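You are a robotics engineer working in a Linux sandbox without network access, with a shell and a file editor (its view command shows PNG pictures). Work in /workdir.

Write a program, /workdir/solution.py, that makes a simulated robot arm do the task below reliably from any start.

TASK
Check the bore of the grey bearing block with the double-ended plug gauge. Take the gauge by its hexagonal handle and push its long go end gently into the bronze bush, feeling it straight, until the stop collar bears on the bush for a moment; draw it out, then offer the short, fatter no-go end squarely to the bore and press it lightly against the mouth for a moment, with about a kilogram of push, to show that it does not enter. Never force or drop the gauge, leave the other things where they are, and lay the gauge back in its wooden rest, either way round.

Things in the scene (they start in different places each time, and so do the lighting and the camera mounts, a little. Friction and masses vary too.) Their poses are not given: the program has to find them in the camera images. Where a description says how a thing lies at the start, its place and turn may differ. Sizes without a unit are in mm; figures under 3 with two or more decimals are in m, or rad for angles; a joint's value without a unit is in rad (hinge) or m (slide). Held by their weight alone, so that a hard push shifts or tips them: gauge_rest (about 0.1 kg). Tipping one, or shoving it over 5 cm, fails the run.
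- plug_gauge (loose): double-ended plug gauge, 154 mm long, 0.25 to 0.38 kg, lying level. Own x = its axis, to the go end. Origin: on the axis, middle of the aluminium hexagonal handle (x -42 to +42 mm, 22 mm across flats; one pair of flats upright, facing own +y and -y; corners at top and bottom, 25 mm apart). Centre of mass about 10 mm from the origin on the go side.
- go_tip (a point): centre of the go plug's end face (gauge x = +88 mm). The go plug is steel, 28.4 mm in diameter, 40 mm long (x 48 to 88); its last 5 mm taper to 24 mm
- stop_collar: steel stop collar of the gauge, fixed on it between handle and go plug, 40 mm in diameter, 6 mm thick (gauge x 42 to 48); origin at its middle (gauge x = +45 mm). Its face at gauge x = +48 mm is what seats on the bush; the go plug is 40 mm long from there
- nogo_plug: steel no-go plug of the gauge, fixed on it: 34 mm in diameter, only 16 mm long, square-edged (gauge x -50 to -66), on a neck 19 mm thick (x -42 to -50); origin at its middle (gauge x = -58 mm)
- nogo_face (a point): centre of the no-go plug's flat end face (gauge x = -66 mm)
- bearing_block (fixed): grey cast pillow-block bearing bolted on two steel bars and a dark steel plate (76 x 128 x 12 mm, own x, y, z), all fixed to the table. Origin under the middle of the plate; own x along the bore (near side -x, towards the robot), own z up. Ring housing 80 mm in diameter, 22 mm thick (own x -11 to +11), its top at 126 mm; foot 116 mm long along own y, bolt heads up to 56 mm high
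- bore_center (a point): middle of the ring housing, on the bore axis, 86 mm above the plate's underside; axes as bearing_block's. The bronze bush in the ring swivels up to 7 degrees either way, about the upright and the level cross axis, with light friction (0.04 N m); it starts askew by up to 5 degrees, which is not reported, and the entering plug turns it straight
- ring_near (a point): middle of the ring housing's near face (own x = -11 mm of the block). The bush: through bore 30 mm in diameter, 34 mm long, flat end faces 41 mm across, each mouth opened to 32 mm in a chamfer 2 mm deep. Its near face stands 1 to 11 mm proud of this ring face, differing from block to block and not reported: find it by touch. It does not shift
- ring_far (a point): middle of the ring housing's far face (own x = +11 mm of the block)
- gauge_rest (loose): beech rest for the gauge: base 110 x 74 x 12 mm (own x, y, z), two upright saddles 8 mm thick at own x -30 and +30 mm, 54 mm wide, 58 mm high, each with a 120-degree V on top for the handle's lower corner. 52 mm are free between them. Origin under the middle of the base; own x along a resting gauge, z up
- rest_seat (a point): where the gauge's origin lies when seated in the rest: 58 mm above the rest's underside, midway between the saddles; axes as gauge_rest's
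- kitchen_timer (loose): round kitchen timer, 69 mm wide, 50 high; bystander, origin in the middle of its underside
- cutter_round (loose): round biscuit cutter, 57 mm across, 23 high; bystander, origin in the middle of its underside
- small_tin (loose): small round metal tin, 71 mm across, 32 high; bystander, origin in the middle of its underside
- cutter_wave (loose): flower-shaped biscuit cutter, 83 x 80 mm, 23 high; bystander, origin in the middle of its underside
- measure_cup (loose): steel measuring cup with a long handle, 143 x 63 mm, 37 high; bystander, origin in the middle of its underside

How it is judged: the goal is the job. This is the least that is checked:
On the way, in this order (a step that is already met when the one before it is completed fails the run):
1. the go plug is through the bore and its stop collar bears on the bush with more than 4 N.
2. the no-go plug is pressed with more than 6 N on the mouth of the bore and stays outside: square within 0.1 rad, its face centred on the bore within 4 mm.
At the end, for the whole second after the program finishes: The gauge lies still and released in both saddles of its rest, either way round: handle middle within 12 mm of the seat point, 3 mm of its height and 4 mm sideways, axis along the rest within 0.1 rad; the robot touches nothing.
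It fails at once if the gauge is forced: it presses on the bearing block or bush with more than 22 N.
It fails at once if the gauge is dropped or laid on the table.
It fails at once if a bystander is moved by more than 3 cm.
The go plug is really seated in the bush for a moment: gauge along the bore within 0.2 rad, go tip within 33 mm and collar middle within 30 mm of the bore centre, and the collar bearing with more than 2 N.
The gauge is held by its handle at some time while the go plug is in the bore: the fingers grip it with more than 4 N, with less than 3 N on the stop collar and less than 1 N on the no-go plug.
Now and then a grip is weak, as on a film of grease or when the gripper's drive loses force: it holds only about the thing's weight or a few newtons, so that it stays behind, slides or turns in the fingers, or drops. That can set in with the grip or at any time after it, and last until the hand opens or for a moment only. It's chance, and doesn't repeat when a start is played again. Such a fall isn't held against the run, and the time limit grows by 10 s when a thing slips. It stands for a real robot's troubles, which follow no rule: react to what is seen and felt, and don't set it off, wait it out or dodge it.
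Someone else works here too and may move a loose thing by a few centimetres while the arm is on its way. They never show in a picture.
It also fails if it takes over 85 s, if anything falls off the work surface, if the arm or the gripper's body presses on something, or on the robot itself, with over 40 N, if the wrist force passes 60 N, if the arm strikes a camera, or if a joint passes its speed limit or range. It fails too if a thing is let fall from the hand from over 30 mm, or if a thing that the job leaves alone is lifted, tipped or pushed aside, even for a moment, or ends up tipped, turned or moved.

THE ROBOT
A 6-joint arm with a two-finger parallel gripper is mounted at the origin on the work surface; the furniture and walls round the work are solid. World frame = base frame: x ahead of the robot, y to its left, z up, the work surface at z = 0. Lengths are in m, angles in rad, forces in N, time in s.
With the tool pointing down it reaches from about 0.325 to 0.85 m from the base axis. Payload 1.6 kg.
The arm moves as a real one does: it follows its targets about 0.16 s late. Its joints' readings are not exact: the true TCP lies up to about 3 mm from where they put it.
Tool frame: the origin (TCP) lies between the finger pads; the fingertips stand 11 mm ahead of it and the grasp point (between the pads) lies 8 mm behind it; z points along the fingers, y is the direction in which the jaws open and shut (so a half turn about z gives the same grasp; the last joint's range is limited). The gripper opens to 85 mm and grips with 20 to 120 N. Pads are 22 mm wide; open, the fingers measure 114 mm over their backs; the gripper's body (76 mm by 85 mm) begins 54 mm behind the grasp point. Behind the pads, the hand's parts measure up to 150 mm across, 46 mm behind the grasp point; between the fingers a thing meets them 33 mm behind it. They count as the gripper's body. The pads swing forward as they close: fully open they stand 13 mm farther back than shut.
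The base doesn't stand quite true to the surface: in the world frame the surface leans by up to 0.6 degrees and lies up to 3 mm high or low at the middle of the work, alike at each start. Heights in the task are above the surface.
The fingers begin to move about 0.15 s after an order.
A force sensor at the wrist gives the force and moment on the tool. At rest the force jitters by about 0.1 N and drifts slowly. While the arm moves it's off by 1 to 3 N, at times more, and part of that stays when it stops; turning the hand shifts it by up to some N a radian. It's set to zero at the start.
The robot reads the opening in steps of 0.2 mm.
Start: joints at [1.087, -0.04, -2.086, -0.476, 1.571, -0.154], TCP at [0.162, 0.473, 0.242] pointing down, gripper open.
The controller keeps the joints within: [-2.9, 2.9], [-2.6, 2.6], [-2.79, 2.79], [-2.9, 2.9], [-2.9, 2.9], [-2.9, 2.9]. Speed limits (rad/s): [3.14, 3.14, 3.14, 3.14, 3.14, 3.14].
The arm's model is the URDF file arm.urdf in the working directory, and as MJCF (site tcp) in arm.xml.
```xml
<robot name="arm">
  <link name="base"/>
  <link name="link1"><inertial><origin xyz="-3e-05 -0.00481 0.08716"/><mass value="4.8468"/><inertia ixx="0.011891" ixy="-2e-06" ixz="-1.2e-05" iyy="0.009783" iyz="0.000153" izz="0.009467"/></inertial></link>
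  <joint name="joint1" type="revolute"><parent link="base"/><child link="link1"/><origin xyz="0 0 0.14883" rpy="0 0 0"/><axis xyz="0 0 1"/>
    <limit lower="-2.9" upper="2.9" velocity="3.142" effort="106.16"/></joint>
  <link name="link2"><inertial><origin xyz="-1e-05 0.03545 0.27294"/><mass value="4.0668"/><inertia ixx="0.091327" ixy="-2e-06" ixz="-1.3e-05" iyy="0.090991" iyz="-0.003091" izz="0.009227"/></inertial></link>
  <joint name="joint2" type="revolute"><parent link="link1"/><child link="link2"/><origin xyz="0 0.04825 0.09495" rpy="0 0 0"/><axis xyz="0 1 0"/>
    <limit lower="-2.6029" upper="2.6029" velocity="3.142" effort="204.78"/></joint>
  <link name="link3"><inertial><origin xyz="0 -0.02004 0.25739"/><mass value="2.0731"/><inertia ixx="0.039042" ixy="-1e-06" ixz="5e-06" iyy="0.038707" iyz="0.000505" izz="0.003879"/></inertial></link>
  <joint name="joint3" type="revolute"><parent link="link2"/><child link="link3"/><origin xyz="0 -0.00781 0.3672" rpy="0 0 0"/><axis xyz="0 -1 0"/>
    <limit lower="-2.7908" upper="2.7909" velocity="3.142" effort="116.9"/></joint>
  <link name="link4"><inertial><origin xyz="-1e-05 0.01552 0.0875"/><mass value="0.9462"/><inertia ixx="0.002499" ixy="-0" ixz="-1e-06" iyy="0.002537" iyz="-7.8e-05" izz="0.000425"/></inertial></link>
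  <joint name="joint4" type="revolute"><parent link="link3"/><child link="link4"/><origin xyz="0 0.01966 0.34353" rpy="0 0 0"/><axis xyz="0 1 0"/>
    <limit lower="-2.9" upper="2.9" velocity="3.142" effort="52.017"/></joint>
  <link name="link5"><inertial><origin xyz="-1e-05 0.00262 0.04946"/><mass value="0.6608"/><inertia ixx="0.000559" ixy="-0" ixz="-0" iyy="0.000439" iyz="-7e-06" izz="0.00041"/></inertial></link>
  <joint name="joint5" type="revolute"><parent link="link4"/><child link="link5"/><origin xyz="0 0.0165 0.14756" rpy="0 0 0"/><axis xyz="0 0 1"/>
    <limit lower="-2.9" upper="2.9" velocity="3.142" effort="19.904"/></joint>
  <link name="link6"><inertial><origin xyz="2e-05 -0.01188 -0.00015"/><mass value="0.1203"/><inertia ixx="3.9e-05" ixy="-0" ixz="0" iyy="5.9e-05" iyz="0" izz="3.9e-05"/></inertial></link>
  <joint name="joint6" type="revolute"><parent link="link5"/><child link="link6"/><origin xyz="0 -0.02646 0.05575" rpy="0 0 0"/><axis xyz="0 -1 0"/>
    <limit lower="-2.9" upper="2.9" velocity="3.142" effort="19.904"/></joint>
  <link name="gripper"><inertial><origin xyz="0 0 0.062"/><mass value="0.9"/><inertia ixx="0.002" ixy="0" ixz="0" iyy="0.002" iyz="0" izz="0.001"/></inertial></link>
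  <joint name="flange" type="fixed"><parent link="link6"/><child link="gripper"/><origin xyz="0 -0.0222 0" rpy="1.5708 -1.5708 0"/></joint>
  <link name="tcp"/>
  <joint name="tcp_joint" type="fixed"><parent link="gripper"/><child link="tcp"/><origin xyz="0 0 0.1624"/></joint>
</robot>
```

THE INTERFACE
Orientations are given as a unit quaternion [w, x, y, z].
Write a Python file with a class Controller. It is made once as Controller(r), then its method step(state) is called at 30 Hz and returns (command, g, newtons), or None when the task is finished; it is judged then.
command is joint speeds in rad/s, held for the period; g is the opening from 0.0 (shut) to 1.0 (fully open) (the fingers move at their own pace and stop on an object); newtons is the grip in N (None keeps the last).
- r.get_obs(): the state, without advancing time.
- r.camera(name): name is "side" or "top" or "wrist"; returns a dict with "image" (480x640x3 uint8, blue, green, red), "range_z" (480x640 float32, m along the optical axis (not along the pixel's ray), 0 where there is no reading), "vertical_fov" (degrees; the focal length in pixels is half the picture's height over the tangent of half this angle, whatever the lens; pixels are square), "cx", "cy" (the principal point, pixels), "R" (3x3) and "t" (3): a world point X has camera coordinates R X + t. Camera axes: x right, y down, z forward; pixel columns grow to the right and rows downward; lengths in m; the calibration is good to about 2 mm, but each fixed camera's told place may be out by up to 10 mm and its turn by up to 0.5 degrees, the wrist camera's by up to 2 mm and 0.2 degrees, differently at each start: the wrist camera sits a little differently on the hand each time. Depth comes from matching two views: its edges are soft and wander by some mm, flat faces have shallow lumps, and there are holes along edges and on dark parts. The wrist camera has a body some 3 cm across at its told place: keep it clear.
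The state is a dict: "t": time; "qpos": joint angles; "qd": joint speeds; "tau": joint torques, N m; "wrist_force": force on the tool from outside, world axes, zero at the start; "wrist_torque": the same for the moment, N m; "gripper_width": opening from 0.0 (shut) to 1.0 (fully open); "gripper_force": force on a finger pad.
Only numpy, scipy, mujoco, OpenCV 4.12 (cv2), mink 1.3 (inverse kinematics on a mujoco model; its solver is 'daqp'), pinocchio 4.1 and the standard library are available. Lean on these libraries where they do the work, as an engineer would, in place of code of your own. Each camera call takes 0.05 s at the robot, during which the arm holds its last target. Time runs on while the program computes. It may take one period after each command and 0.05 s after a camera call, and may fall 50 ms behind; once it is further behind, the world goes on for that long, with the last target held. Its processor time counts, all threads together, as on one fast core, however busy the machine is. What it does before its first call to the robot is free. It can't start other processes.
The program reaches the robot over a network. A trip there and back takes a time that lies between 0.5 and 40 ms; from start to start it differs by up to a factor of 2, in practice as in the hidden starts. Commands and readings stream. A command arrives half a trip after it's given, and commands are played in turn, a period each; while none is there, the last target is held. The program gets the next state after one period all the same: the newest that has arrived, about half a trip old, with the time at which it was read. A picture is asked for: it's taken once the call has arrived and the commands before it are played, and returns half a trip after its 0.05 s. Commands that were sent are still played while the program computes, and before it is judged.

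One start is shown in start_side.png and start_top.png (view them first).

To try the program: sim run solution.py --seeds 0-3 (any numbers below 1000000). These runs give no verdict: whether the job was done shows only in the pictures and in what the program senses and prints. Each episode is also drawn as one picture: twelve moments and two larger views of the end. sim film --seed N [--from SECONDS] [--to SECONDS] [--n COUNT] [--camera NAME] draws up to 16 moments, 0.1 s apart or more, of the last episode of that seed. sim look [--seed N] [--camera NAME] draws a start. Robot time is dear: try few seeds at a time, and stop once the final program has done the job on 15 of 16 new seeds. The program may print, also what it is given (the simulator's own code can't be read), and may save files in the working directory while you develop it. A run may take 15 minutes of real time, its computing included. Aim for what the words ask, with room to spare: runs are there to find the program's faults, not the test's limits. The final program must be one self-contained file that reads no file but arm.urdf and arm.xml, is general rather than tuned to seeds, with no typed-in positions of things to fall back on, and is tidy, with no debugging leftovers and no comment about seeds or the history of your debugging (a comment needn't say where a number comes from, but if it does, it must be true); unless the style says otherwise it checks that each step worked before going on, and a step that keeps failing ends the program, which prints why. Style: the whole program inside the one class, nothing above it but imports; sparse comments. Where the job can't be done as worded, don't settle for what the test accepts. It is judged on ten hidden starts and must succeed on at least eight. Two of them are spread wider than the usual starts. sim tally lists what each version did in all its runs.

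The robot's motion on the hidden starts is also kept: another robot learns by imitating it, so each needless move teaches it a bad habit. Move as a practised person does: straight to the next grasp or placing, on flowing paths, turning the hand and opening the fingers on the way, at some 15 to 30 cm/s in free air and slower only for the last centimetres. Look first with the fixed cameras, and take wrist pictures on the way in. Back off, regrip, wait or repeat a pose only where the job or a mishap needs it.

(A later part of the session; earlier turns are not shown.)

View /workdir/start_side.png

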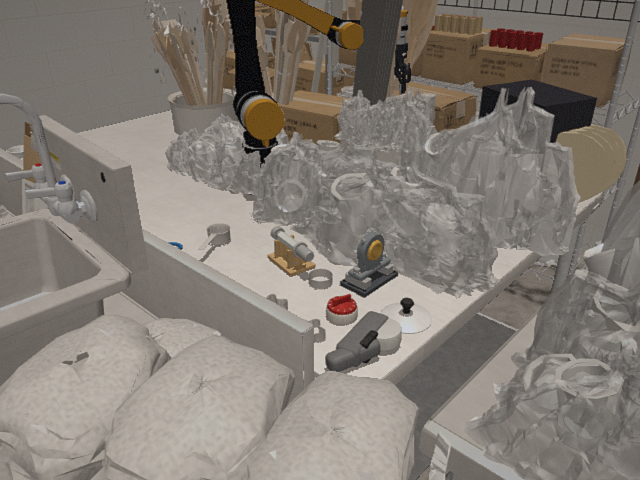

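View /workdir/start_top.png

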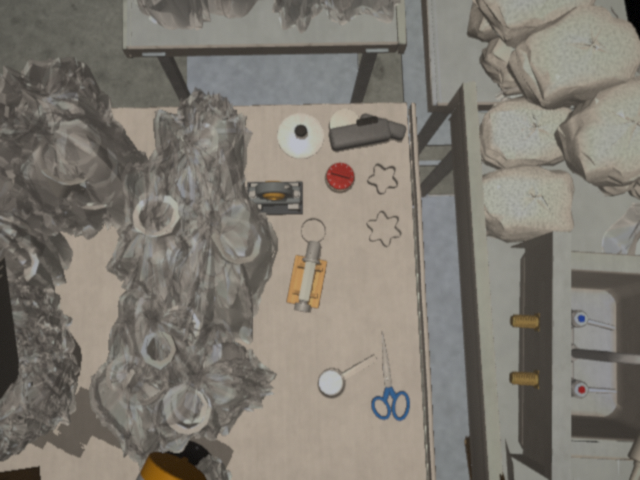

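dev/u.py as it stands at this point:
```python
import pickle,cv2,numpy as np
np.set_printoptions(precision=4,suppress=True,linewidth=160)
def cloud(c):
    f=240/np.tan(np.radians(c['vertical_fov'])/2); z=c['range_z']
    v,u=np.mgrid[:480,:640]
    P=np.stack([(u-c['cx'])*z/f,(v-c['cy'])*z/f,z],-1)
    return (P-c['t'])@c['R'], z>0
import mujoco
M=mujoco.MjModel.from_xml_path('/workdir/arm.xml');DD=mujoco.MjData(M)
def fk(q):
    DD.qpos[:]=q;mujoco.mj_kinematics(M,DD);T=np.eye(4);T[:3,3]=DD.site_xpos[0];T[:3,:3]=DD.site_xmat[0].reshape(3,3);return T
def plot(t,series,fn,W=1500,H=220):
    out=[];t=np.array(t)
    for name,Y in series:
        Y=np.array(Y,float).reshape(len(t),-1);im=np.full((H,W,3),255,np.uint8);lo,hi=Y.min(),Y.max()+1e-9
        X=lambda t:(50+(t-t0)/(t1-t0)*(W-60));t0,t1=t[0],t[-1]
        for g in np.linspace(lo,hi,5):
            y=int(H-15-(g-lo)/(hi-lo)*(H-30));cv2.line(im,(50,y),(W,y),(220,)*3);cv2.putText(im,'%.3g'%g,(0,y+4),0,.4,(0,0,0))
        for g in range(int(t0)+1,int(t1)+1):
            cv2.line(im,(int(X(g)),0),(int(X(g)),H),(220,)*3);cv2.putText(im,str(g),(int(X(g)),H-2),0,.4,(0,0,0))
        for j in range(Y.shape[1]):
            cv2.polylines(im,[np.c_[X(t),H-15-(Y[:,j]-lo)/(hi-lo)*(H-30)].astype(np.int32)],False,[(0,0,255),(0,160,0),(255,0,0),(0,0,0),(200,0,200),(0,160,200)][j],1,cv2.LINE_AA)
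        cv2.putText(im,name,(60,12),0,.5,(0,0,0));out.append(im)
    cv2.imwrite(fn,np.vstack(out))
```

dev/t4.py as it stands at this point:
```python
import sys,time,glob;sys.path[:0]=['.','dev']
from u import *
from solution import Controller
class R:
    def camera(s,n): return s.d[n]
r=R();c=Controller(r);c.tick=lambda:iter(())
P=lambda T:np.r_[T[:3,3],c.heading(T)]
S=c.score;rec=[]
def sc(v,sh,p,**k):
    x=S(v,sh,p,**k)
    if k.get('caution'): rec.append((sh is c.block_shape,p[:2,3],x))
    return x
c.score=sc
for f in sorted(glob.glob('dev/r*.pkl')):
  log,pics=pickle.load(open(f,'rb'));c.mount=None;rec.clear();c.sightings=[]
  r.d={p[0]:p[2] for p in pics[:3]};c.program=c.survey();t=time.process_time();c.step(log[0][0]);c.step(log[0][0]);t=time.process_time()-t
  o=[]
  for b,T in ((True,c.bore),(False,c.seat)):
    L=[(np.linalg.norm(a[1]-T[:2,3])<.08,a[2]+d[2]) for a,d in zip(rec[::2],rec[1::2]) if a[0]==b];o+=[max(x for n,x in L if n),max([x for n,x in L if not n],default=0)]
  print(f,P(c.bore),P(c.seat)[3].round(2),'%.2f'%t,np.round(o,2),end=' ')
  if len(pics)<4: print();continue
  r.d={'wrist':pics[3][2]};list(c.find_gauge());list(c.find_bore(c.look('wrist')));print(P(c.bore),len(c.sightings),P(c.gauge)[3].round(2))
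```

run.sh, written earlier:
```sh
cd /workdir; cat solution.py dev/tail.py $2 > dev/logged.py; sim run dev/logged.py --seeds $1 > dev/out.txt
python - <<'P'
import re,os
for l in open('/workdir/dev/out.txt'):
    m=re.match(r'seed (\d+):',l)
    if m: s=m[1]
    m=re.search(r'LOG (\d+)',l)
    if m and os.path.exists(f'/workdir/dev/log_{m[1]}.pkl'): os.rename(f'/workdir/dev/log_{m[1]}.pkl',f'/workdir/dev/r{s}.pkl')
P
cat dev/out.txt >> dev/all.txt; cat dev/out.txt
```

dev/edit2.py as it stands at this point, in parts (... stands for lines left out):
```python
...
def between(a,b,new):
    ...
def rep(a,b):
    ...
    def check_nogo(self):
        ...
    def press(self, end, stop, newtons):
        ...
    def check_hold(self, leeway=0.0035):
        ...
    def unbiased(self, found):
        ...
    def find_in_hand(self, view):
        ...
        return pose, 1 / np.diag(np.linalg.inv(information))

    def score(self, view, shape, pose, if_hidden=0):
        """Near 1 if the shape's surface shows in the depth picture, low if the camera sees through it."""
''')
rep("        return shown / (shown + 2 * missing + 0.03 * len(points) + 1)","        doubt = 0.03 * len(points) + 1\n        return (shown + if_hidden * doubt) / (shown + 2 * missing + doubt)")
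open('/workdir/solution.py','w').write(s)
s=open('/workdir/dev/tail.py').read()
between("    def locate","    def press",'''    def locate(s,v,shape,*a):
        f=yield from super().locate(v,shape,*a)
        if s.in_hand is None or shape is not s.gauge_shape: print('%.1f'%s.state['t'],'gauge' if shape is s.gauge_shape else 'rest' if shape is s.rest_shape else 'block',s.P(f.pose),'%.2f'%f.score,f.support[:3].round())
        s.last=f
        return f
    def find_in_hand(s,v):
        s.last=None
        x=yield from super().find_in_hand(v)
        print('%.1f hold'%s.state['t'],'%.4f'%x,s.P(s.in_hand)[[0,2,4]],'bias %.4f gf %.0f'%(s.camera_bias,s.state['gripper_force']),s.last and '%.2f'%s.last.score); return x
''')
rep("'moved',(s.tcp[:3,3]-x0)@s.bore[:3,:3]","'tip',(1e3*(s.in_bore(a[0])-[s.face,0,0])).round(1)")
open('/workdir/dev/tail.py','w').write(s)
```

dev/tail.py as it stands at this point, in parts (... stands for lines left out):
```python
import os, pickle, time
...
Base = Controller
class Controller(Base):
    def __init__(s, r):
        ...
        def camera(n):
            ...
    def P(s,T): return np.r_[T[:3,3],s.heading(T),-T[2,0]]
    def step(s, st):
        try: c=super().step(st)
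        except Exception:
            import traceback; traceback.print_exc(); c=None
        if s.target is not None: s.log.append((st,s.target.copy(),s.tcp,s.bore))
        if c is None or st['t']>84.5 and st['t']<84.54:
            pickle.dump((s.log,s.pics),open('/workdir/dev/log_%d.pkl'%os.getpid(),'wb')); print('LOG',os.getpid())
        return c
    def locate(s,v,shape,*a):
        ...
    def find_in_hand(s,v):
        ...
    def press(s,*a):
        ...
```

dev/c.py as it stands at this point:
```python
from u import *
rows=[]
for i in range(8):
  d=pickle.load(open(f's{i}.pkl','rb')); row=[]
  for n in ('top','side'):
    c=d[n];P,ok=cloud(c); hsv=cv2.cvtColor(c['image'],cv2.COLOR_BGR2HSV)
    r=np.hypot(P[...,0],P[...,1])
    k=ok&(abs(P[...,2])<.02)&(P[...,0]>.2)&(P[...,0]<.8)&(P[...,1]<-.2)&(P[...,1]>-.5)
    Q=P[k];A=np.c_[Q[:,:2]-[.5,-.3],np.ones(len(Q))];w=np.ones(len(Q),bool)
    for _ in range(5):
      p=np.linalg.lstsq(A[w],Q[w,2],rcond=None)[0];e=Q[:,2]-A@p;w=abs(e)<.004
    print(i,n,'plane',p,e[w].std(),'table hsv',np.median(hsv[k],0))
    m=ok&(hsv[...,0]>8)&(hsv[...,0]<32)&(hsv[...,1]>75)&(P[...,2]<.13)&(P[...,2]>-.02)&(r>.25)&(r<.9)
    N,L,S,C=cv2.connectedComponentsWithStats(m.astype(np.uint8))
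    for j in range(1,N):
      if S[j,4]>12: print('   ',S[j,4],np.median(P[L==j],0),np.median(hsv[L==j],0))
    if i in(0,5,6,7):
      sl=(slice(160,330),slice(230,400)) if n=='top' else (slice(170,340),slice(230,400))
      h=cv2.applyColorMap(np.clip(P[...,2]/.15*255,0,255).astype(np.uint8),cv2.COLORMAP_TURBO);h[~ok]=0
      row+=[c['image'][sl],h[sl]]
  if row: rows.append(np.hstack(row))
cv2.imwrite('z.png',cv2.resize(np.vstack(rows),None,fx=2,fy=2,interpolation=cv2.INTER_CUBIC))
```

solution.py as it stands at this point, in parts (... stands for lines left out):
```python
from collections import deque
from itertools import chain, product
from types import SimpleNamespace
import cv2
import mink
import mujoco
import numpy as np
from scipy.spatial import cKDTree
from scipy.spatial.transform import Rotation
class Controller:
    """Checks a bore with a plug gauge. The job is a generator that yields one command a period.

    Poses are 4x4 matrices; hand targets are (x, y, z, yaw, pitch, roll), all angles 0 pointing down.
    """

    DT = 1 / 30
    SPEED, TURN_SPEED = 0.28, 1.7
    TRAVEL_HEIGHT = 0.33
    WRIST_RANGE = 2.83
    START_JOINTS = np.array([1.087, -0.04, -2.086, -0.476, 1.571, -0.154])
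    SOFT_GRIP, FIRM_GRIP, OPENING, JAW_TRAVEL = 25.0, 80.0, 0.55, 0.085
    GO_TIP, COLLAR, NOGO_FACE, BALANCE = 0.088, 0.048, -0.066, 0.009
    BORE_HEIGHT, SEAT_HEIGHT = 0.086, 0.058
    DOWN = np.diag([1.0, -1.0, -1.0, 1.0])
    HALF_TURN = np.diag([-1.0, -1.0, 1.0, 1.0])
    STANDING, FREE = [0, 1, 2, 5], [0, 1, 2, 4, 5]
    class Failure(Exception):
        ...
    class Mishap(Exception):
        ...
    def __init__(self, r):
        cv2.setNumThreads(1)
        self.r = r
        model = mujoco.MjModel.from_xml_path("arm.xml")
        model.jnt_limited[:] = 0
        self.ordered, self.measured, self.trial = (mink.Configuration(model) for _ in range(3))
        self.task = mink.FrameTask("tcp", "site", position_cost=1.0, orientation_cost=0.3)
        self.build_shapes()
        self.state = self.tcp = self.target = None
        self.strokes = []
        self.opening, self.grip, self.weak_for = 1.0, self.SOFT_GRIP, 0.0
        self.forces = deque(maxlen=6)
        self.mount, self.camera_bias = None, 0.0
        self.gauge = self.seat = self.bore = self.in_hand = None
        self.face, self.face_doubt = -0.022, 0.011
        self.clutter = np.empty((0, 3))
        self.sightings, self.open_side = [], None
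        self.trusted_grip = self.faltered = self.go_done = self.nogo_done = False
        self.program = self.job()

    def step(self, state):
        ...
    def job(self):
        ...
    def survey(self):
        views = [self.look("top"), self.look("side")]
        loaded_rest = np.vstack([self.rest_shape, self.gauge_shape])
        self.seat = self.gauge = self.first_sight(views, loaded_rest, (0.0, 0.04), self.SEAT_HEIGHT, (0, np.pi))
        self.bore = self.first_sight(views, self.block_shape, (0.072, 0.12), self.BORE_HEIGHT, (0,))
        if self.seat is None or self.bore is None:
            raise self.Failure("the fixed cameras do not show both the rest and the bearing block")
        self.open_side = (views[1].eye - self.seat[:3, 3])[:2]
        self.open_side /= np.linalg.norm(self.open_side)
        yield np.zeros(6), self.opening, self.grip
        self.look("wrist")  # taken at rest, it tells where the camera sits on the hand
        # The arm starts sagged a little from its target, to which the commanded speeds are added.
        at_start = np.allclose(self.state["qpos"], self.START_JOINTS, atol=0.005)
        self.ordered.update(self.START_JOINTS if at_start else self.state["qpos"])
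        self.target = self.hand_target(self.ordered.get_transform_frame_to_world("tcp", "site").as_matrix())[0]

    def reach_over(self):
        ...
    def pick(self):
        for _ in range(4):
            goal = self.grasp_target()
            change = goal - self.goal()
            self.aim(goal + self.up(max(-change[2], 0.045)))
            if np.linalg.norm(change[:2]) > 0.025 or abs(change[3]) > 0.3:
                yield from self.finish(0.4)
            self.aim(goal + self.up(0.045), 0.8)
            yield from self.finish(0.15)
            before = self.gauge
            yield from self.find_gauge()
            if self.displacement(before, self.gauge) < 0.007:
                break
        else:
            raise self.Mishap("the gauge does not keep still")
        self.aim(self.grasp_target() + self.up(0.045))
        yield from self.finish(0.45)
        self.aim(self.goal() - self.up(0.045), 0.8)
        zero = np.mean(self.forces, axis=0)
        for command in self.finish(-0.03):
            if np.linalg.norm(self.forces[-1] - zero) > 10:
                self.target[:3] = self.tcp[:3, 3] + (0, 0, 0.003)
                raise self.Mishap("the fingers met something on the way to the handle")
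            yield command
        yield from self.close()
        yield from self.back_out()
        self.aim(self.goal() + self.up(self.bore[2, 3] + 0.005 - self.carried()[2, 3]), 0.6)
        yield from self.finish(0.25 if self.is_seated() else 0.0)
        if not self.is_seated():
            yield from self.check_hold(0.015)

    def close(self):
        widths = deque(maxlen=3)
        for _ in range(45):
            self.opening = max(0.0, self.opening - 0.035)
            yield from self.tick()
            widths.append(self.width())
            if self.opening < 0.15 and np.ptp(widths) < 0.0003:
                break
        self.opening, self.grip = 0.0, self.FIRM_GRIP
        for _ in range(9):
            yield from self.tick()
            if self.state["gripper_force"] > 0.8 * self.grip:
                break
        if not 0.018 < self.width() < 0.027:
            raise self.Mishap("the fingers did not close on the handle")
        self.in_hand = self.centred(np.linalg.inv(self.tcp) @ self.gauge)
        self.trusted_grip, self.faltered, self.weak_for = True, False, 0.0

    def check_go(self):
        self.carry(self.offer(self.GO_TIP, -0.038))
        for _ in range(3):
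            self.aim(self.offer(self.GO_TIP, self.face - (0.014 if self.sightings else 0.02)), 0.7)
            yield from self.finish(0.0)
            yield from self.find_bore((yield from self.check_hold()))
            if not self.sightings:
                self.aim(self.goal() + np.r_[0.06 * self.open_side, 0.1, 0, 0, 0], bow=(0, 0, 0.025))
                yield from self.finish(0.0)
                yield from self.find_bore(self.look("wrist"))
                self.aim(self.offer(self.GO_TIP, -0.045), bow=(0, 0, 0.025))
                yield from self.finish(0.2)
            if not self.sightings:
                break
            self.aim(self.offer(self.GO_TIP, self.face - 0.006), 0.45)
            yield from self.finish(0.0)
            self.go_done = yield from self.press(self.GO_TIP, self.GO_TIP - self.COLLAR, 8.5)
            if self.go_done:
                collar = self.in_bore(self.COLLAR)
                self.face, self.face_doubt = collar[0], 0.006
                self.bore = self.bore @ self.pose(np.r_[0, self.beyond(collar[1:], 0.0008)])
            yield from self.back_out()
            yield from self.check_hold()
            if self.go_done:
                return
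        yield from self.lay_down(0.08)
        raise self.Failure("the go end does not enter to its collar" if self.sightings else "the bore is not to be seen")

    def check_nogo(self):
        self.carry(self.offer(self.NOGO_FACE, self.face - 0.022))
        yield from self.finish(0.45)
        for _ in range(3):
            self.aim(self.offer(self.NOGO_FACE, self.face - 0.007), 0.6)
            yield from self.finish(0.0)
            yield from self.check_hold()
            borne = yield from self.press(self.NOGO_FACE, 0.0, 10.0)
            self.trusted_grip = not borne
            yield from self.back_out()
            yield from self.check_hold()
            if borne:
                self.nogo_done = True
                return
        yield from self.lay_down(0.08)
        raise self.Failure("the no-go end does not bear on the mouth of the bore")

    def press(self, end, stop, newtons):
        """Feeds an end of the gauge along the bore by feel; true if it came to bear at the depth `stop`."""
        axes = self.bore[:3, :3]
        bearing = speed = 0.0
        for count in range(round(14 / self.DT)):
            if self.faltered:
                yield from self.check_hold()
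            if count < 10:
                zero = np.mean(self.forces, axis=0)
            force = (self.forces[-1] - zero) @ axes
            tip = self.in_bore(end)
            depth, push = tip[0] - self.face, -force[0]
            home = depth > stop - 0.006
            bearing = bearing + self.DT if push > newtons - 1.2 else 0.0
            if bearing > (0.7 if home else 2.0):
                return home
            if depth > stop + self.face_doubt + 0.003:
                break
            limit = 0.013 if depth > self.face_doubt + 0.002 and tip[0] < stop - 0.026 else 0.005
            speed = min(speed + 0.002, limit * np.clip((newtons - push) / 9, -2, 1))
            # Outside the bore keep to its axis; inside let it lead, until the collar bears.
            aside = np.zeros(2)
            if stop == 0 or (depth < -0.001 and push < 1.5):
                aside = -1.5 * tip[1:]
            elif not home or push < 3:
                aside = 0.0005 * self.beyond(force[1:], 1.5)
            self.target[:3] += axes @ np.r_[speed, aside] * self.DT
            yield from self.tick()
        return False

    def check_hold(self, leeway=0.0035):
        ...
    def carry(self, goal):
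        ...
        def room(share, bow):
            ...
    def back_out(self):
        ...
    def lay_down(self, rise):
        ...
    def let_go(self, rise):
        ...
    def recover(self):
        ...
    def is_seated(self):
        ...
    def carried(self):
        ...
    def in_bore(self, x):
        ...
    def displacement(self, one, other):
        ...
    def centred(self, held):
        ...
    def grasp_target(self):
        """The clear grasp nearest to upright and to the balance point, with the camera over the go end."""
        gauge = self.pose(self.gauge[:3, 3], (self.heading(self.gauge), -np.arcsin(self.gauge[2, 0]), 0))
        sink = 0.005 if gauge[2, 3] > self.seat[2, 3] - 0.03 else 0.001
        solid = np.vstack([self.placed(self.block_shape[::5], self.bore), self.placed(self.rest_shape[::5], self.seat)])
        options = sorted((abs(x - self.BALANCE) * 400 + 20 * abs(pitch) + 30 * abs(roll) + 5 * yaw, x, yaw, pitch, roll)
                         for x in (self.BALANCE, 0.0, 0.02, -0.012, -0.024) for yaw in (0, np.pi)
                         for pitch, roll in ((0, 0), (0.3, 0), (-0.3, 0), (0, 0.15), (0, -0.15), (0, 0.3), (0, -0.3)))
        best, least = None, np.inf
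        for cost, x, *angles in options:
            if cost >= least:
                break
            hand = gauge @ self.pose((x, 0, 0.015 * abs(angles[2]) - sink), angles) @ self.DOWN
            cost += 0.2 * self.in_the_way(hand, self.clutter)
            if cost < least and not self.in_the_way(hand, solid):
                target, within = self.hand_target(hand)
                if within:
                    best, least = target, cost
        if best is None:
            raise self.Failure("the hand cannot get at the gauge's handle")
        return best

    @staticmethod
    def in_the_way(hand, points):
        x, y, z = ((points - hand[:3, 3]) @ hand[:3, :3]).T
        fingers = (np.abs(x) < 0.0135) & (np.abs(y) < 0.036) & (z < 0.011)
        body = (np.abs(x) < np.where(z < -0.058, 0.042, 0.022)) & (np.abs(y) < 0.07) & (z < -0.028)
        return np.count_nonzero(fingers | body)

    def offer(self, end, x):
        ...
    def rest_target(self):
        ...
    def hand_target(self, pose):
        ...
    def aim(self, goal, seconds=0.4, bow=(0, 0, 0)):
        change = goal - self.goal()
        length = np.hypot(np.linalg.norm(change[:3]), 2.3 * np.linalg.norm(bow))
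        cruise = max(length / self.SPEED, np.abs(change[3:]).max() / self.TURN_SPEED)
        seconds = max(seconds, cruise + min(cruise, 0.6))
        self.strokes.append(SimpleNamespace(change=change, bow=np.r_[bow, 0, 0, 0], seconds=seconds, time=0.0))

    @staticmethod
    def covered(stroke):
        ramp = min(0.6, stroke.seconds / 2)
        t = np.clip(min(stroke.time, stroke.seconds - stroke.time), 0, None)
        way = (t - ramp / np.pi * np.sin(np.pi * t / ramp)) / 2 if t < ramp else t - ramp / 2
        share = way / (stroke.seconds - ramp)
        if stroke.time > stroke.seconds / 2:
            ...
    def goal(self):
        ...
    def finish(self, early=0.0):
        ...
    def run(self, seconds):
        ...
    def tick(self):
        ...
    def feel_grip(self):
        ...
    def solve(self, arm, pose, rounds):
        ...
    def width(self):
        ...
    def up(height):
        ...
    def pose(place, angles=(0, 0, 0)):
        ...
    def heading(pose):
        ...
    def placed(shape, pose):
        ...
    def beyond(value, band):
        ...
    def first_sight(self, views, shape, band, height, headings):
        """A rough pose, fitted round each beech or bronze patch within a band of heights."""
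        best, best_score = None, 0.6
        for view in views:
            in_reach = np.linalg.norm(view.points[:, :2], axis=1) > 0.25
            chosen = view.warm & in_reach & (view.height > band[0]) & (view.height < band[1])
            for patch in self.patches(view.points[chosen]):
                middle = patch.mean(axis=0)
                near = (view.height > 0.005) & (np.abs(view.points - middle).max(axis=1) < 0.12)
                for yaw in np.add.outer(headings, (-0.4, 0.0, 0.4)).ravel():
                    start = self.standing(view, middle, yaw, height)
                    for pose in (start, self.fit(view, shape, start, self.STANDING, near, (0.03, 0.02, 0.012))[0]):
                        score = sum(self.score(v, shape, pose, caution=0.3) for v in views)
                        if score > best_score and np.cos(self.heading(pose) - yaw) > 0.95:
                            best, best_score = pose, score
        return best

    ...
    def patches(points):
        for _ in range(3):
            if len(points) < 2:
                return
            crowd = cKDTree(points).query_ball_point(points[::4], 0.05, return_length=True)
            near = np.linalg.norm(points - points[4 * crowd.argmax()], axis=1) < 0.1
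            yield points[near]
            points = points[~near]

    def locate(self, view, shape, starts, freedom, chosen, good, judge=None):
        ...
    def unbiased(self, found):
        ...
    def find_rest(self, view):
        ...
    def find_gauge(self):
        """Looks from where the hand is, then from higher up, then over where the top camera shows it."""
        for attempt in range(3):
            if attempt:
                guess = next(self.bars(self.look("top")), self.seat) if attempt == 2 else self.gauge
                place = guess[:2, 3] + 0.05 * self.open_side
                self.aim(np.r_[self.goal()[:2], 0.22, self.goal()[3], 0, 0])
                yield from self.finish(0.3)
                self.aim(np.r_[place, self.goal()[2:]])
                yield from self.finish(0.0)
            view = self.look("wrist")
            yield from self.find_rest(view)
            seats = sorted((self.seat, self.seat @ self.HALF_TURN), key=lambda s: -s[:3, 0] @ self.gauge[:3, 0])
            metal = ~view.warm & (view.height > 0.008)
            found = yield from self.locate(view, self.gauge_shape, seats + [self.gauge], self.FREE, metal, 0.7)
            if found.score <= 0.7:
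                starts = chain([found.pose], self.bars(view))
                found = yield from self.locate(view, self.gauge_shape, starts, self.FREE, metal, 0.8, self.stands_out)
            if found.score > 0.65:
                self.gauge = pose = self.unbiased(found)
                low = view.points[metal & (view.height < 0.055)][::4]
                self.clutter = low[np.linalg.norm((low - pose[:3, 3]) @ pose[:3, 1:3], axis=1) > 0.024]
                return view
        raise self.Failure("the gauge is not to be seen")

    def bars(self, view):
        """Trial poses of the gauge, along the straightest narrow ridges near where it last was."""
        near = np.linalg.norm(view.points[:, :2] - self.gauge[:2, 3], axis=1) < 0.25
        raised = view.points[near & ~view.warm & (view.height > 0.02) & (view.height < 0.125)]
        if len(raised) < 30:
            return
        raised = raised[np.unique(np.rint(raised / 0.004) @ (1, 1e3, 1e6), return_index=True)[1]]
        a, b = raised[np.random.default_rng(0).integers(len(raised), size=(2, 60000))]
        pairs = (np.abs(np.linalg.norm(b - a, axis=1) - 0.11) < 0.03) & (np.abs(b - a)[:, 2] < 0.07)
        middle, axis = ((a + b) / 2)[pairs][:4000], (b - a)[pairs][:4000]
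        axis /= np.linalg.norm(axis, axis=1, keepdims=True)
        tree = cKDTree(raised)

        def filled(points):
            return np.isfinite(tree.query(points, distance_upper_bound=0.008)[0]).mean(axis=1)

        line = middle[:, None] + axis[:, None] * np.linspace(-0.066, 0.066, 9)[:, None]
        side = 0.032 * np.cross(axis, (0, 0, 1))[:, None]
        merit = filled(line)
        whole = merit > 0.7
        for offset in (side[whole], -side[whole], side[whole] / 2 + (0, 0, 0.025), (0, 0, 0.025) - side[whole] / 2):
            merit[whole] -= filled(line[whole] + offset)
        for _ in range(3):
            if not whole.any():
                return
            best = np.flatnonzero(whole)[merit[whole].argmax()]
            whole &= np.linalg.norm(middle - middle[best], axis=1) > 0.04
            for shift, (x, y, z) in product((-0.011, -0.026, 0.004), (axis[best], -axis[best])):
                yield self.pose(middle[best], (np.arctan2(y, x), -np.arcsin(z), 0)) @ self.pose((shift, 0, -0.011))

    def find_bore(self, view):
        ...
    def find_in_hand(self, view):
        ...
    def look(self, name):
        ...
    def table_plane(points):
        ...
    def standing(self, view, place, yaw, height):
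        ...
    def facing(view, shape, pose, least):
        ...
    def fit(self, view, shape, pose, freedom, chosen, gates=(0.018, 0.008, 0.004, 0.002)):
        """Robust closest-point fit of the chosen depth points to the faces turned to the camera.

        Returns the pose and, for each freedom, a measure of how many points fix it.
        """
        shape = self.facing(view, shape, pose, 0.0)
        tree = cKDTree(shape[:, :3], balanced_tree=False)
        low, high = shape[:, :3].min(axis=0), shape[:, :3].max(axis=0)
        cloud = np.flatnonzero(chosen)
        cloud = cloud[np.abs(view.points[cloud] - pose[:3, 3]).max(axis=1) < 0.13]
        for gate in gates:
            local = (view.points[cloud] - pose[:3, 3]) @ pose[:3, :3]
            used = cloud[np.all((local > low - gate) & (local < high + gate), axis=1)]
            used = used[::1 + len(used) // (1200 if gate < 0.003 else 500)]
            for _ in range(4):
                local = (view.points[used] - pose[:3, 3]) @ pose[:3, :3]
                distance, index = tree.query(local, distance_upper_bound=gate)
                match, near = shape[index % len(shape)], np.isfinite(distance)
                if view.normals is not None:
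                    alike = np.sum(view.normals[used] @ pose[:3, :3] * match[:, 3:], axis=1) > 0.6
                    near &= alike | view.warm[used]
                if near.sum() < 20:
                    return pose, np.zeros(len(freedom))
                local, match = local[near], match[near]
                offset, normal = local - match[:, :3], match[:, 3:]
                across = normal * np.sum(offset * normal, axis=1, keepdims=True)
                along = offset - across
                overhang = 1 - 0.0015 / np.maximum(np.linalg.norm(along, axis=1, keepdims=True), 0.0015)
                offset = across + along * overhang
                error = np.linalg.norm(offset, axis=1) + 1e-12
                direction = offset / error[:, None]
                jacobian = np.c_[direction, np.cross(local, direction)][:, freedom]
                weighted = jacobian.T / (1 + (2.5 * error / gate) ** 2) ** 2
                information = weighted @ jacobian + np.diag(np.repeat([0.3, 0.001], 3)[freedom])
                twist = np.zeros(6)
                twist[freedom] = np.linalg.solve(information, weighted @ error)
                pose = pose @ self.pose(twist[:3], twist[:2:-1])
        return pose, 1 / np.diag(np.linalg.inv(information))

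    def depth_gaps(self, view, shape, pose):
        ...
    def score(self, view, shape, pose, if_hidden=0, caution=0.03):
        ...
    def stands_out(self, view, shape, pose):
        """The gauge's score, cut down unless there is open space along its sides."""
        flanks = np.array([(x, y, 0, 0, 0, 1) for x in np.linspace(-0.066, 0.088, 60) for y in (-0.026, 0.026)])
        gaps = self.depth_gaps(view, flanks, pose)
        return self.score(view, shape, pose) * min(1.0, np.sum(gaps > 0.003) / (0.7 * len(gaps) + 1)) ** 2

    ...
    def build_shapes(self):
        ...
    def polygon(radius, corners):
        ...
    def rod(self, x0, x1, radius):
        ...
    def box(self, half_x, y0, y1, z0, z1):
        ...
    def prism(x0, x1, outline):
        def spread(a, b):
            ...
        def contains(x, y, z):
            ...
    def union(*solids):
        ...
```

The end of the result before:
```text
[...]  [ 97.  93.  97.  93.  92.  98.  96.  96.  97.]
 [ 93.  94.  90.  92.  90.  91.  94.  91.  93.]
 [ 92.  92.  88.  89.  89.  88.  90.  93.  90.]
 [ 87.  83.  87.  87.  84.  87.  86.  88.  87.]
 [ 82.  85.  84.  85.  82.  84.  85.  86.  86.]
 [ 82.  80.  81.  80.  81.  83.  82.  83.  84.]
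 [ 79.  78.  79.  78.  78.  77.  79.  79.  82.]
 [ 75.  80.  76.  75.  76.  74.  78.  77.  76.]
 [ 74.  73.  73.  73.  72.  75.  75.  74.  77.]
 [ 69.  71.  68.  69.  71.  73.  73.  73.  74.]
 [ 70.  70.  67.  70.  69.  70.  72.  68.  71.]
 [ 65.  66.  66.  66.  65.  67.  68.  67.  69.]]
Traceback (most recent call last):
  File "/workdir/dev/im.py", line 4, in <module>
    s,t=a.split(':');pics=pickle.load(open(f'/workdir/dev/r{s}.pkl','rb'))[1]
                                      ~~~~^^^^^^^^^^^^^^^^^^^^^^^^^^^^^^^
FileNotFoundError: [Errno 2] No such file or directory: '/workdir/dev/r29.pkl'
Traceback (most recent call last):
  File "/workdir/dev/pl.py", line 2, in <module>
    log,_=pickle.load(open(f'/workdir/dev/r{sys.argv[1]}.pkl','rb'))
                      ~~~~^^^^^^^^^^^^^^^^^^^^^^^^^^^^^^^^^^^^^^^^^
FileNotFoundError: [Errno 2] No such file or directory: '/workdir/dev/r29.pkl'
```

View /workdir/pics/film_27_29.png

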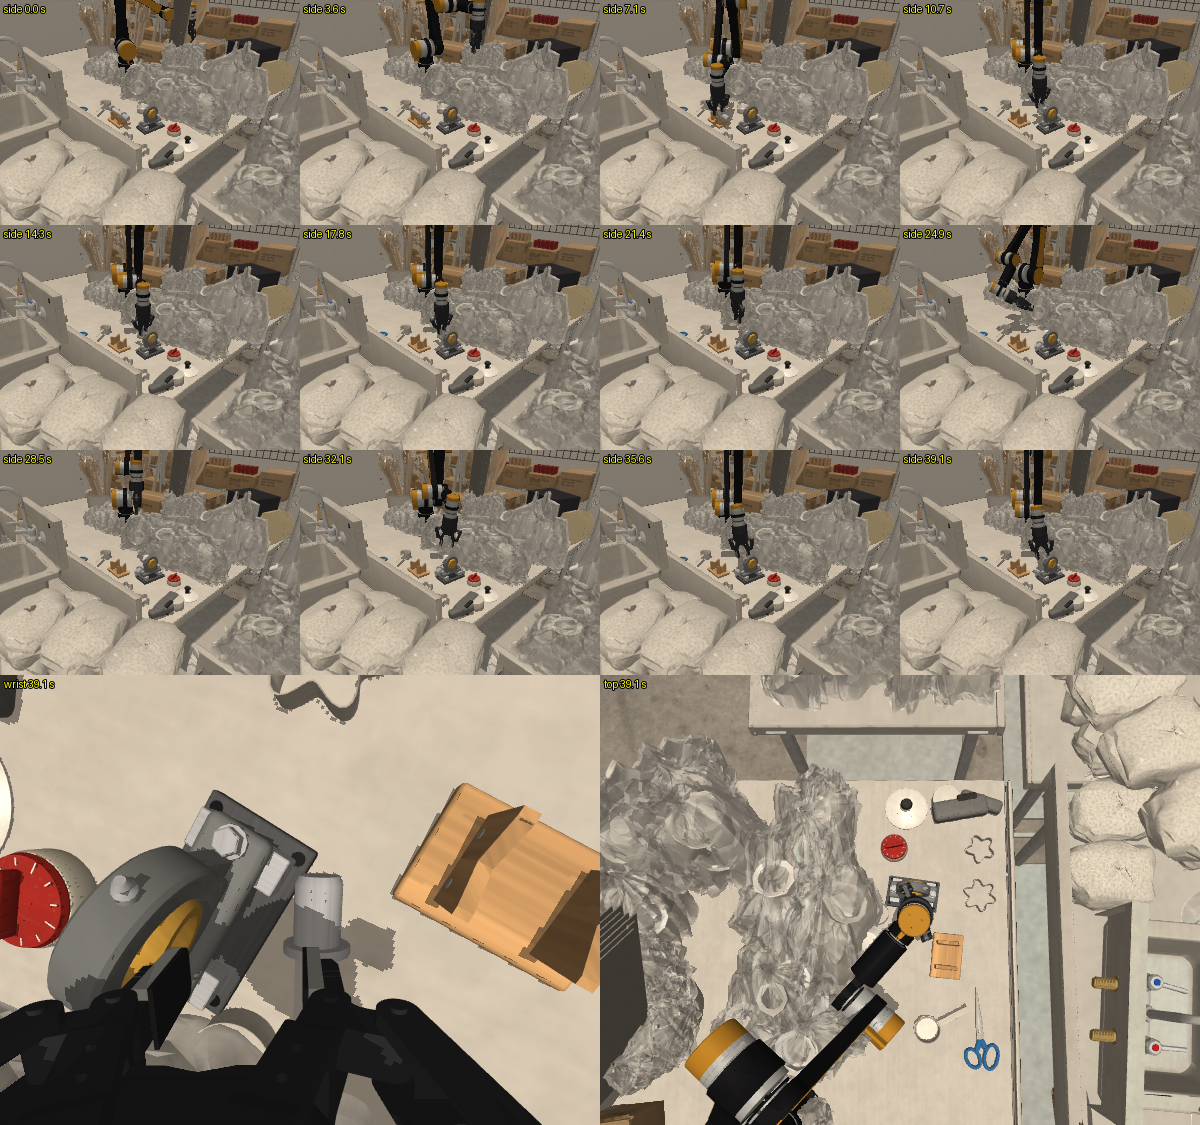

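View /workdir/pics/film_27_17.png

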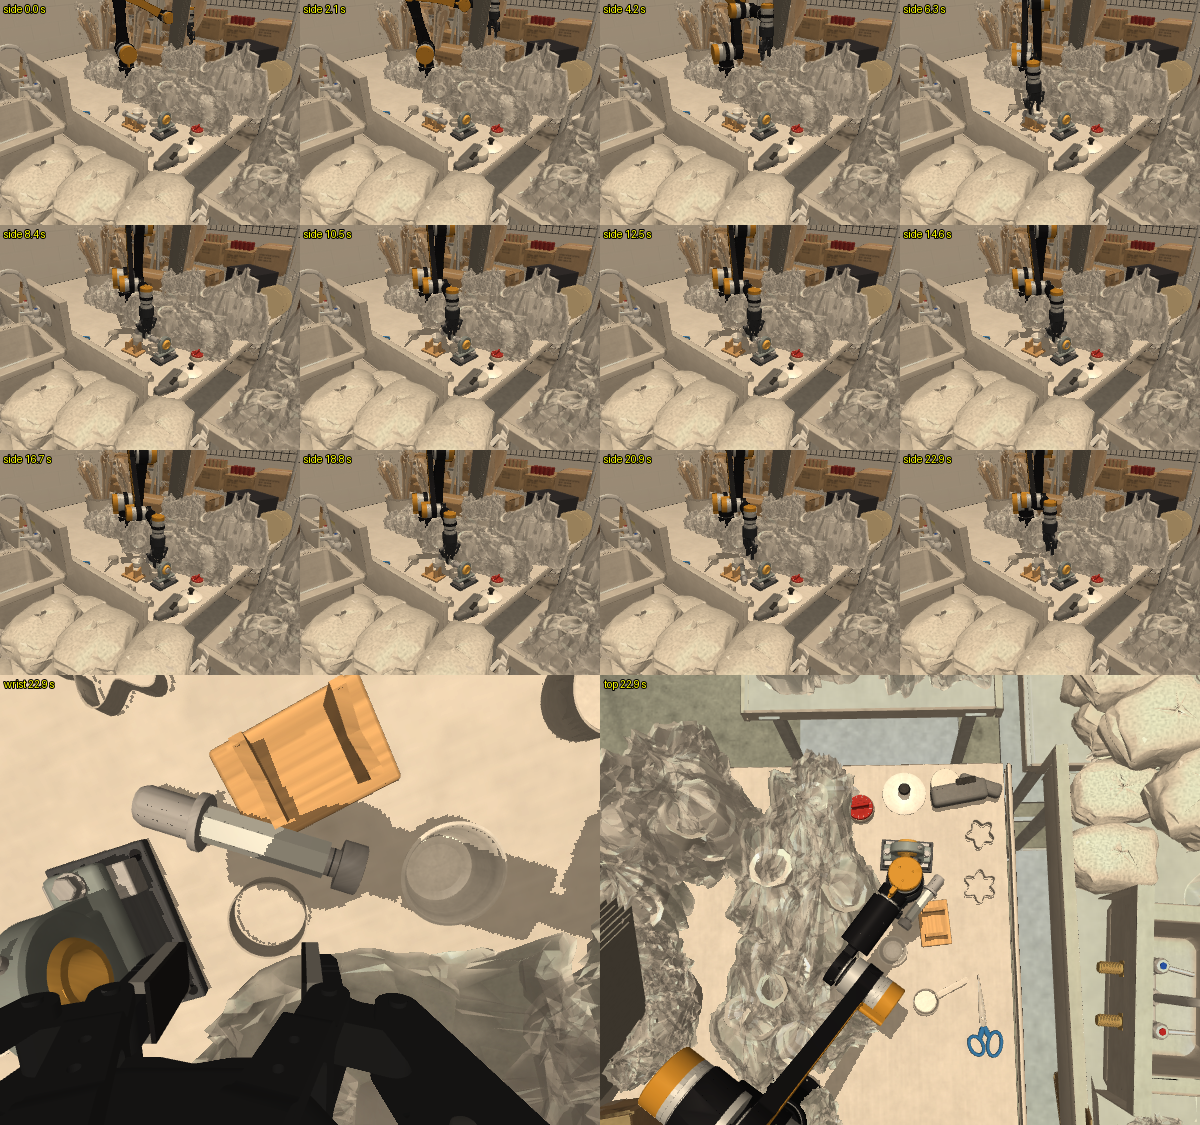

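```bash
cd /workdir; cp dev/ed.py dev/edit8.py; cat >> dev/edit8.py <<'EOF'
between("        for _ in range(4):\n            goal = self.grasp","            before = self.gauge",'''        for _ in range(4):
            goal = self.grasp_target()
            yield from self.line_up(goal)
            self.aim(self.short_of(goal, 0.045), 0.8)
            yield from self.finish(0.15)
''')
between("        self.aim(self.grasp_target() + self.up(0.045))","        zero = np.mean",'''        goal = self.grasp_target()
        yield from self.line_up(goal)
        self.aim(goal, 0.4 + 10 * (self.goal()[2] - goal[2]))
''')
rep("    def close(self)",'''    def line_up(self, goal):
        """Moves level onto a grasp's line of approach, above the block if the way is long."""
        def at(height):
            return self.short_of(goal, max(height - goal[2], 0.045) / np.prod(np.cos(goal[4:])))

        height = self.goal()[2]
        change = at(height) - self.goal()
        far = np.linalg.norm(change[:2]) > 0.025 or np.abs(change[3:]).max() > 0.25
        if far and not self.is_seated() and height < self.bore[2, 3] + 0.07:
            height = self.bore[2, 3] + 0.07
            self.aim(self.goal() + self.up(height - self.goal()[2]))
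            yield from self.finish(0.1)
        self.aim(at(height))
        if far:
            yield from self.finish(0.2)

    def short_of(self, goal, distance):
        return goal + np.r_[distance * self.pose(goal[:3], goal[3:])[:3, 2], 0, 0, 0]

    def close(self)''')
between("        fingers = (np.abs(x)","    def offer",'''        half_x = np.interp(z, (-0.06, -0.056, -0.03, -0.025), (0.042, 0.022, 0.022, 0.0135))
        half_y = np.interp(z, (-0.052, -0.025, 0.011), (0.072, 0.042, 0.034))
        return np.count_nonzero((np.abs(x) < half_x) & (np.abs(y) < half_y) & (z < 0.011))

''')
between("        options = sorted((abs(x","            cost += 0.2",'''        leans = ((0, 0), (0.3, 0), (-0.3, 0), (0, 0.15), (0, -0.15), (0, 0.3), (0, -0.3), (0, 0.5), (0, -0.5))
        options = [(400 * abs(x - self.BALANCE) + 1500 * lift + 5 * yaw + 20 * abs(pitch) + 30 * abs(roll),
                    x, lift, yaw, pitch, roll)
                   for x in (self.BALANCE, 0.0, 0.02, -0.012, -0.024) for lift in (0, 0.003)
                   for yaw in (0, np.pi) for pitch, roll in leans]
        best, least = None, np.inf
        for cost, x, lift, *angles in sorted(options):
            if cost >= least:
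                break
            hand = gauge @ self.pose((x, 0, 0), angles) @ self.pose((0, 0, lift - sink)) @ self.DOWN
''')
rep('''        self.open_side = (views''','''        scene = np.vstack([view.points[(view.height > 0.02) & (view.height < 0.15)] for view in views])
        self.scenery = cKDTree(scene[np.linalg.norm(scene - self.seat[:3, 3], axis=1) > 0.095])
        self.open_side = (views''')
rep("self.sightings, self.open_side = [], None","self.sightings, self.open_side, self.scenery = [], None, None")
rep('''        if len(raised) < 30:
            return
        raised = raised[np.unique(np.rint(raised / 0.004) @ (1, 1e3, 1e6), return_index=True)[1]]
''','''        raised = raised[np.unique(np.rint(raised / 0.004) @ (1, 1e3, 1e6), return_index=True)[1]]
        raised = raised[np.isinf(self.scenery.query(raised, distance_upper_bound=0.013)[0])]
        if len(raised) < 30:
            return
''')
rep("along the straightest narrow ridges near where it last was","along straight narrow ridges that were not there at the start")
rep("axis=1) < 0.25\n","axis=1) < 0.22\n")
rep('''        flanks = np.array''','''        if abs(pose[2, 0]) > 0.6:
            return 0.0
        flanks = np.array''')
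rep("            if found.score > 0.65:\n","            if found.score > 0.7:\n")
open('/workdir/solution.py','w').write(s)
s=open('/workdir/dev/tail.py').read()
rep("if c is None or st['t']>84.5 and st['t']<84.54:","if c is None or st['t']>84.5 and st['t']<84.54 or np.linalg.norm(st['wrist_force'])>35:")
open('/workdir/dev/tail.py','w').write(s)
EOF
python dev/edit8.py; python - <<'E'
import sys;sys.path[:0]=['dev','.']
from u import *
from solution import Controller
class R:
    def camera(s,n): return s.d[n]
r=R();c=Controller(r);r.d={p[0]:p[2] for p in pickle.load(open('dev/r28.pkl','rb'))[1]}
V=[c.look('top'),c.look('side')]
for v in V:
  for p in c.patches(v.points[v.warm&(np.linalg.norm(v.points[:,:2],axis=1)>.25)&(v.height>.072)&(v.height<.12)]): print(len(p),p.mean(0),np.ptp(p,axis=0))
  print()
print(c.first_sight(V,np.vstack([c.rest_shape,c.gauge_shape]),(0,.04),.058,(0,np.pi)))
E
```

```text
204 [0.024  0.3165 0.0958] [0.0206 0.059  0.0479]
12 [ 0.4613 -0.1895  0.104 ] [0.0026 0.0101 0.017 ]

418 [-0.0392  0.2885  0.096 ] [0.1934 0.0786 0.0409]
85 [-0.1438  0.274   0.0919] [0.0464 0.0615 0.0424]
13 [ 0.4868 -0.2032  0.0861] [0.0036 0.0069 0.0207]

[[ 0.9844  0.1755 -0.0073  0.4917]
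 [-0.1756  0.9845 -0.0021 -0.3151]
 [ 0.0068  0.0033  1.      0.0516]
 [ 0.      0.      0.      1.    ]]
```

```bash
cd /workdir; cp dev/ed.py dev/edit9.py; cat >> dev/edit9.py <<'EOF'
between("        best, best_score = None, 0.6","    @staticmethod\n    def patches",'''        def merit(pose):
            return sum(self.score(view, shape, pose, caution=0.3) for view in views)

        poses = []
        for view in views:
            in_reach = np.linalg.norm(view.points[:, :2], axis=1) > 0.25
            chosen = view.warm & in_reach & (view.height > band[0]) & (view.height < band[1])
            for middle in self.patches(view.points[chosen]):
                near = (view.height > 0.005) & (np.abs(view.points - middle).max(axis=1) < 0.12)
                for yaw in np.add.outer(headings, (-0.35, 0.0, 0.35)).ravel():
                    start = max((self.standing(view, middle[:2] + shift, yaw, height)
                                 for shift in product((-0.016, 0, 0.016), repeat=2)), key=merit)
                    if merit(start) > 0.4:
                        fitted, _ = self.fit(view, shape, start, self.STANDING, near, (0.03, 0.02, 0.012))
                        poses += [start, fitted]
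        return max((pose for pose in poses if merit(pose) > 0.6), key=merit, default=None)

''')
rep("        for _ in range(3):\n            if len(points) < 2","        for _ in range(5):\n            if len(points) < 2")
rep("yield points[near]\n","yield np.median(points[near], axis=0)\n")
open('/workdir/solution.py','w').write(s)
EOF
python dev/edit9.py; sed -i "s/log\[0\]\[0\]/ST/g; s/^r=R();/ST=pickle.load(open('dev\/s0.pkl','rb'))['st'];r=R();/" dev/t4.py;OMP_NUM_THREADS=1 python dev/t4.py
```

```text
dev/r0.pkl [ 0.5603 -0.2678  0.0903  0.2782] -0.0 0.92 [1.19 0.33 1.22 0.61] [ 0.5632 -0.2668  0.0906  0.3049] 1 0.01
dev/r10.pkl [ 0.5754 -0.3471  0.0814  0.2082] 0.0 0.85 [1.13 0.3  0.97 0.53] [ 0.5747 -0.3449  0.0864  0.2204] 1 -0.01
dev/r11.pkl [ 0.5784 -0.2011  0.0843 -0.35  ] 0.28 0.85 [0.95 0.27 1.07 0.81] [ 0.5858 -0.1943  0.0889 -0.2625] 1 0.26
dev/r14.pkl [ 0.5937 -0.3412  0.0856  0.2538] 0.12 0.88 [1.02 0.35 0.99 0.45] [ 0.5935 -0.3283  0.088   0.2372] 1 0.14
dev/r17.pkl [ 0.5917 -0.2806  0.0827 -0.029 ] 0.14 1.24 [1.18 0.31 1.15 0.74] [ 0.6007 -0.2812  0.0899 -0.0663] 1 0.08
dev/r18.pkl [ 0.525  -0.2377  0.0856  0.1337] -0.09 0.92 [1.17 0.32 1.17 0.65] [ 0.5208 -0.2421  0.091   0.1051] 1 -0.09
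dev/r21.pkl [ 0.5107 -0.226   0.087  -0.3811] 0.03 0.84 [1.12 0.38 1.12 0.53] [ 0.5154 -0.2276  0.0888 -0.2926] 1 0.05
dev/r23.pkl [ 0.5987 -0.3461  0.084   0.1176] 0.24 1.00 [1.14 0.35 1.18 0.66] [ 0.5983 -0.3345  0.0885  0.1273] 1 0.31
Traceback (most recent call last):
  File "/workdir/dev/t4.py", line 16, in <module>
    r.d={p[0]:p[2] for p in pics[:3]};c.program=c.survey();t=time.process_time();c.step(ST);c.step(ST);t=time.process_time()-t
                                                                                            ~~~~~~^^^^
  File "/workdir/solution.py", line 63, in step
    return next(self.program, None)
  File "/workdir/solution.py", line 103, in survey
    self.look("wrist")  # taken at rest, it tells where the camera sits on the hand
    ~~~~~~~~~^^^^^^^^^
  File "/workdir/solution.py", line 692, in look
    shot = self.r.camera(name)
  File "/workdir/dev/t4.py", line 5, in camera
    def camera(s,n): return s.d[n]
                            ~~~^^^
KeyError: 'wrist'
```

```bash
cd /workdir; cp dev/ed.py dev/edit10.py; cat >> dev/edit10.py <<'EOF'
rep('''            in_reach = np.linalg.norm(view.points[:, :2], axis=1) > 0.25
            chosen = view.warm & in_reach & (view''','''            chosen = view.warm & (view''')
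rep('''            for middle in self.patches(view.points[chosen]):
''','''            for middle in self.patches(view.points[chosen]):
                if np.linalg.norm(middle[:2]) < self.NEAREST:
                    continue
''')
rep("    TRAVEL_HEIGHT = 0.33\n    WRIST_RANGE = 2.83\n","    TRAVEL_HEIGHT, NEAREST, WRIST_RANGE = 0.33, 0.325, 2.83\n")
open('/workdir/solution.py','w').write(s)
EOF
python dev/edit10.py; bash dev/run.sh 28; bash dev/run.sh 17,29 dev/inj_drop.py | sed '/ [4-9]\.[0-9] [rgbh]/d'
```

```text
seed 28: stopped at 9.52 s: the force at the wrist passed 60 N (9.52 s, 0.43 s of it while the program computed)
  peaks (forces smoothed over 0.04 s; joint_speed as a share of its limit): {'wrist_N': 60.16, 'joint_speed': 0.34}
  printed:
    4.8 rest [ 0.4936 -0.3223  0.0607 -0.1729 -0.0063] 0.87 [ 40.   4. 154.]
    4.8 gauge [ 0.4964 -0.3224  0.0603 -0.1667 -0.0075] 0.81 [ 11.  57. 173.]
    5.1 block [ 0.5105 -0.1871  0.0984 -0.9794  0.0016] 0.62 [17.  4.  8.]
    5.9 rest [ 0.4941 -0.3222  0.0601 -0.1689 -0.007 ] 0.89 [141.  12. 337.]
    5.9 gauge [ 0.4966 -0.3224  0.0599 -0.1695 -0.0044] 0.91 [ 18.  84. 183.]
    LOG 2457
    LOG 2457
    LOG 2457
    LOG 2457
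    LOG 2457
    LOG 2457
    LOG 2457
    LOG 2457
seed 28 drawn, picture: /workdir/pics/film_28_28.png
1 run
seed 17: ran (23.05 s, 0.89 s of it while the program computed)
  peaks (forces smoothed over 0.04 s; joint_speed as a share of its limit): {'wrist_N': 9.76, 'joint_speed': 0.54}
  printed:
    PRESS 9.4-17.6 True face -0.0136 tip [40.2 -1.6 -0.9] peak [10.1  4.7  2.2] end [-10.    0.9   2. ]
    19.0 hold 0.0002 [-0.009  -0.005  -0.0015] bias 0.0003 gf 80 0.92
    INJECT drop 19.8083
    Mishap at 20.4 s: the gauge slipped out of the fingers
    21.6 rest [ 0.4325 -0.3496  0.0607  0.1057 -0.0052] 0.94 [ 77.  19. 486.]
    21.7 gauge [ 0.4328 -0.3497  0.0607 -3.0359  0.0052] 0.00 [0. 0. 0.]
    21.7 gauge [ 0.4758 -0.3124  0.0269 -0.7022  0.0813] 0.90 [ 25.  78. 154.]
    Stopped: the hand cannot get at the gauge's handle
    LOG 2483
seed 29: ran (48.39 s, 0.54 s of it while the program computed)
  peaks (forces smoothed over 0.04 s; joint_speed as a share of its limit): {'wrist_N': 11.7, 'joint_speed': 0.54}
  printed:
    Mishap at 10.3 s: the gauge slipped out of the fingers
    11.5 rest [ 0.3844 -0.3797  0.0599  3.0883  0.006 ] 0.88 [ 71.  10. 335.]
    11.6 gauge [ 0.3802 -0.3795  0.0598 -0.0536 -0.0012] 0.91 [ 24.  75. 178.]
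    12.3 rest [ 0.3842 -0.3801  0.0599  3.0876  0.0062] 0.92 [128.  17. 427.]
    12.4 gauge [ 0.3802 -0.3795  0.0599 -0.0537 -0.004 ] 0.91 [ 33.  84. 228.]
    Mishap at 14.4 s: the grip has gone weak
    Mishap at 14.5 s: the gauge slipped out of the fingers
    15.7 rest [ 0.3839 -0.3792  0.06    3.0933  0.006 ] 0.90 [ 77.  10. 337.]
    15.7 gauge [ 0.3797 -0.3788  0.0598 -0.049  -0.0029] 0.94 [ 24.  76. 194.]
    16.5 rest [ 0.3837 -0.3793  0.0599  3.0863  0.0064] 0.85 [129.  17. 417.]
    16.5 gauge [ 0.3799 -0.379   0.0598 -0.0493 -0.0033] 0.93 [ 31.  91. 231.]
    19.2 hold 0.0004 [-0.0089 -0.0051 -0.0039] bias 0.0006 gf 80 0.91
    19.2 block [ 0.5366 -0.2952  0.0892 -0.1292 -0.0049] 0.81 [108.  11. 211.]
    PRESS 19.7-27.6 True face -0.0164 tip [40.7 -1.1 -1. ] peak [9.4 2.9 2.6] end [-9.3 -0.   2.4]
    29.0 hold 0.0002 [-0.0089 -0.005  -0.002 ] bias 0.0006 gf 80 0.91
    INJECT drop 29.775
    Mishap at 30.3 s: the gauge slipped out of the fingers
    31.5 rest [ 0.3825 -0.3789  0.0599  3.0655  0.0061] 0.93 [ 58.  26. 329.]
    31.6 gauge [ 0.3831 -0.3791  0.0599  3.0655  0.0061] 0.00 [0. 0. 0.]
    31.7 gauge [ 0.4454 -0.2558  0.0234 -1.0671  0.0134] 0.91 [ 10. 117. 173.]
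    33.6 rest [ 0.3815 -0.3799  0.0596  3.0673  0.008 ] 0.94 [148.  25. 400.]
    33.7 gauge [ 0.4439 -0.257   0.0231 -1.0659  0.0112] 0.93 [ 33. 106. 213.]
    35.9 hold 0.0006 [-0.0086 -0.0007 -0.0023] bias 0.0010 gf 78 0.90
    38.0 hold 0.0002 [-0.0084 -0.0007 -0.0007] bias 0.0008 gf 78 0.93
    PRESS 38.0-42.6 True face -0.0157 tip [ 3.2  0.3 -0.6] peak [9.8 1.6 1.5] end [-9.4 -0.9 -0.9]
    43.3 hold 0.0002 [-0.0084 -0.0007 -0.0025] bias 0.0007 gf 79 0.89
    44.1 hold 0.0001 [-0.0084 -0.0007 -0.0013] bias 0.0007 gf 79 0.89
    44.5 rest [ 0.3834 -0.3799  0.0598  3.0697  0.0054] 0.69 [ 18.   3. 238.]
    47.0 rest [ 0.3834 -0.38    0.0598  3.0697  0.006 ] 0.88 [126.  11. 335.]
    47.1 gauge [ 0.3835 -0.3799  0.0598  3.0726  0.0085] 0.91 [ 26.  86. 215.]
    Bore checked: the go end enters to its collar, the no-go end does not.
    LOG 2484
seed 17 drawn, picture: /workdir/pics/film_30_17.png
seed 29 drawn, picture: /workdir/pics/film_30_29.png
2 run
```

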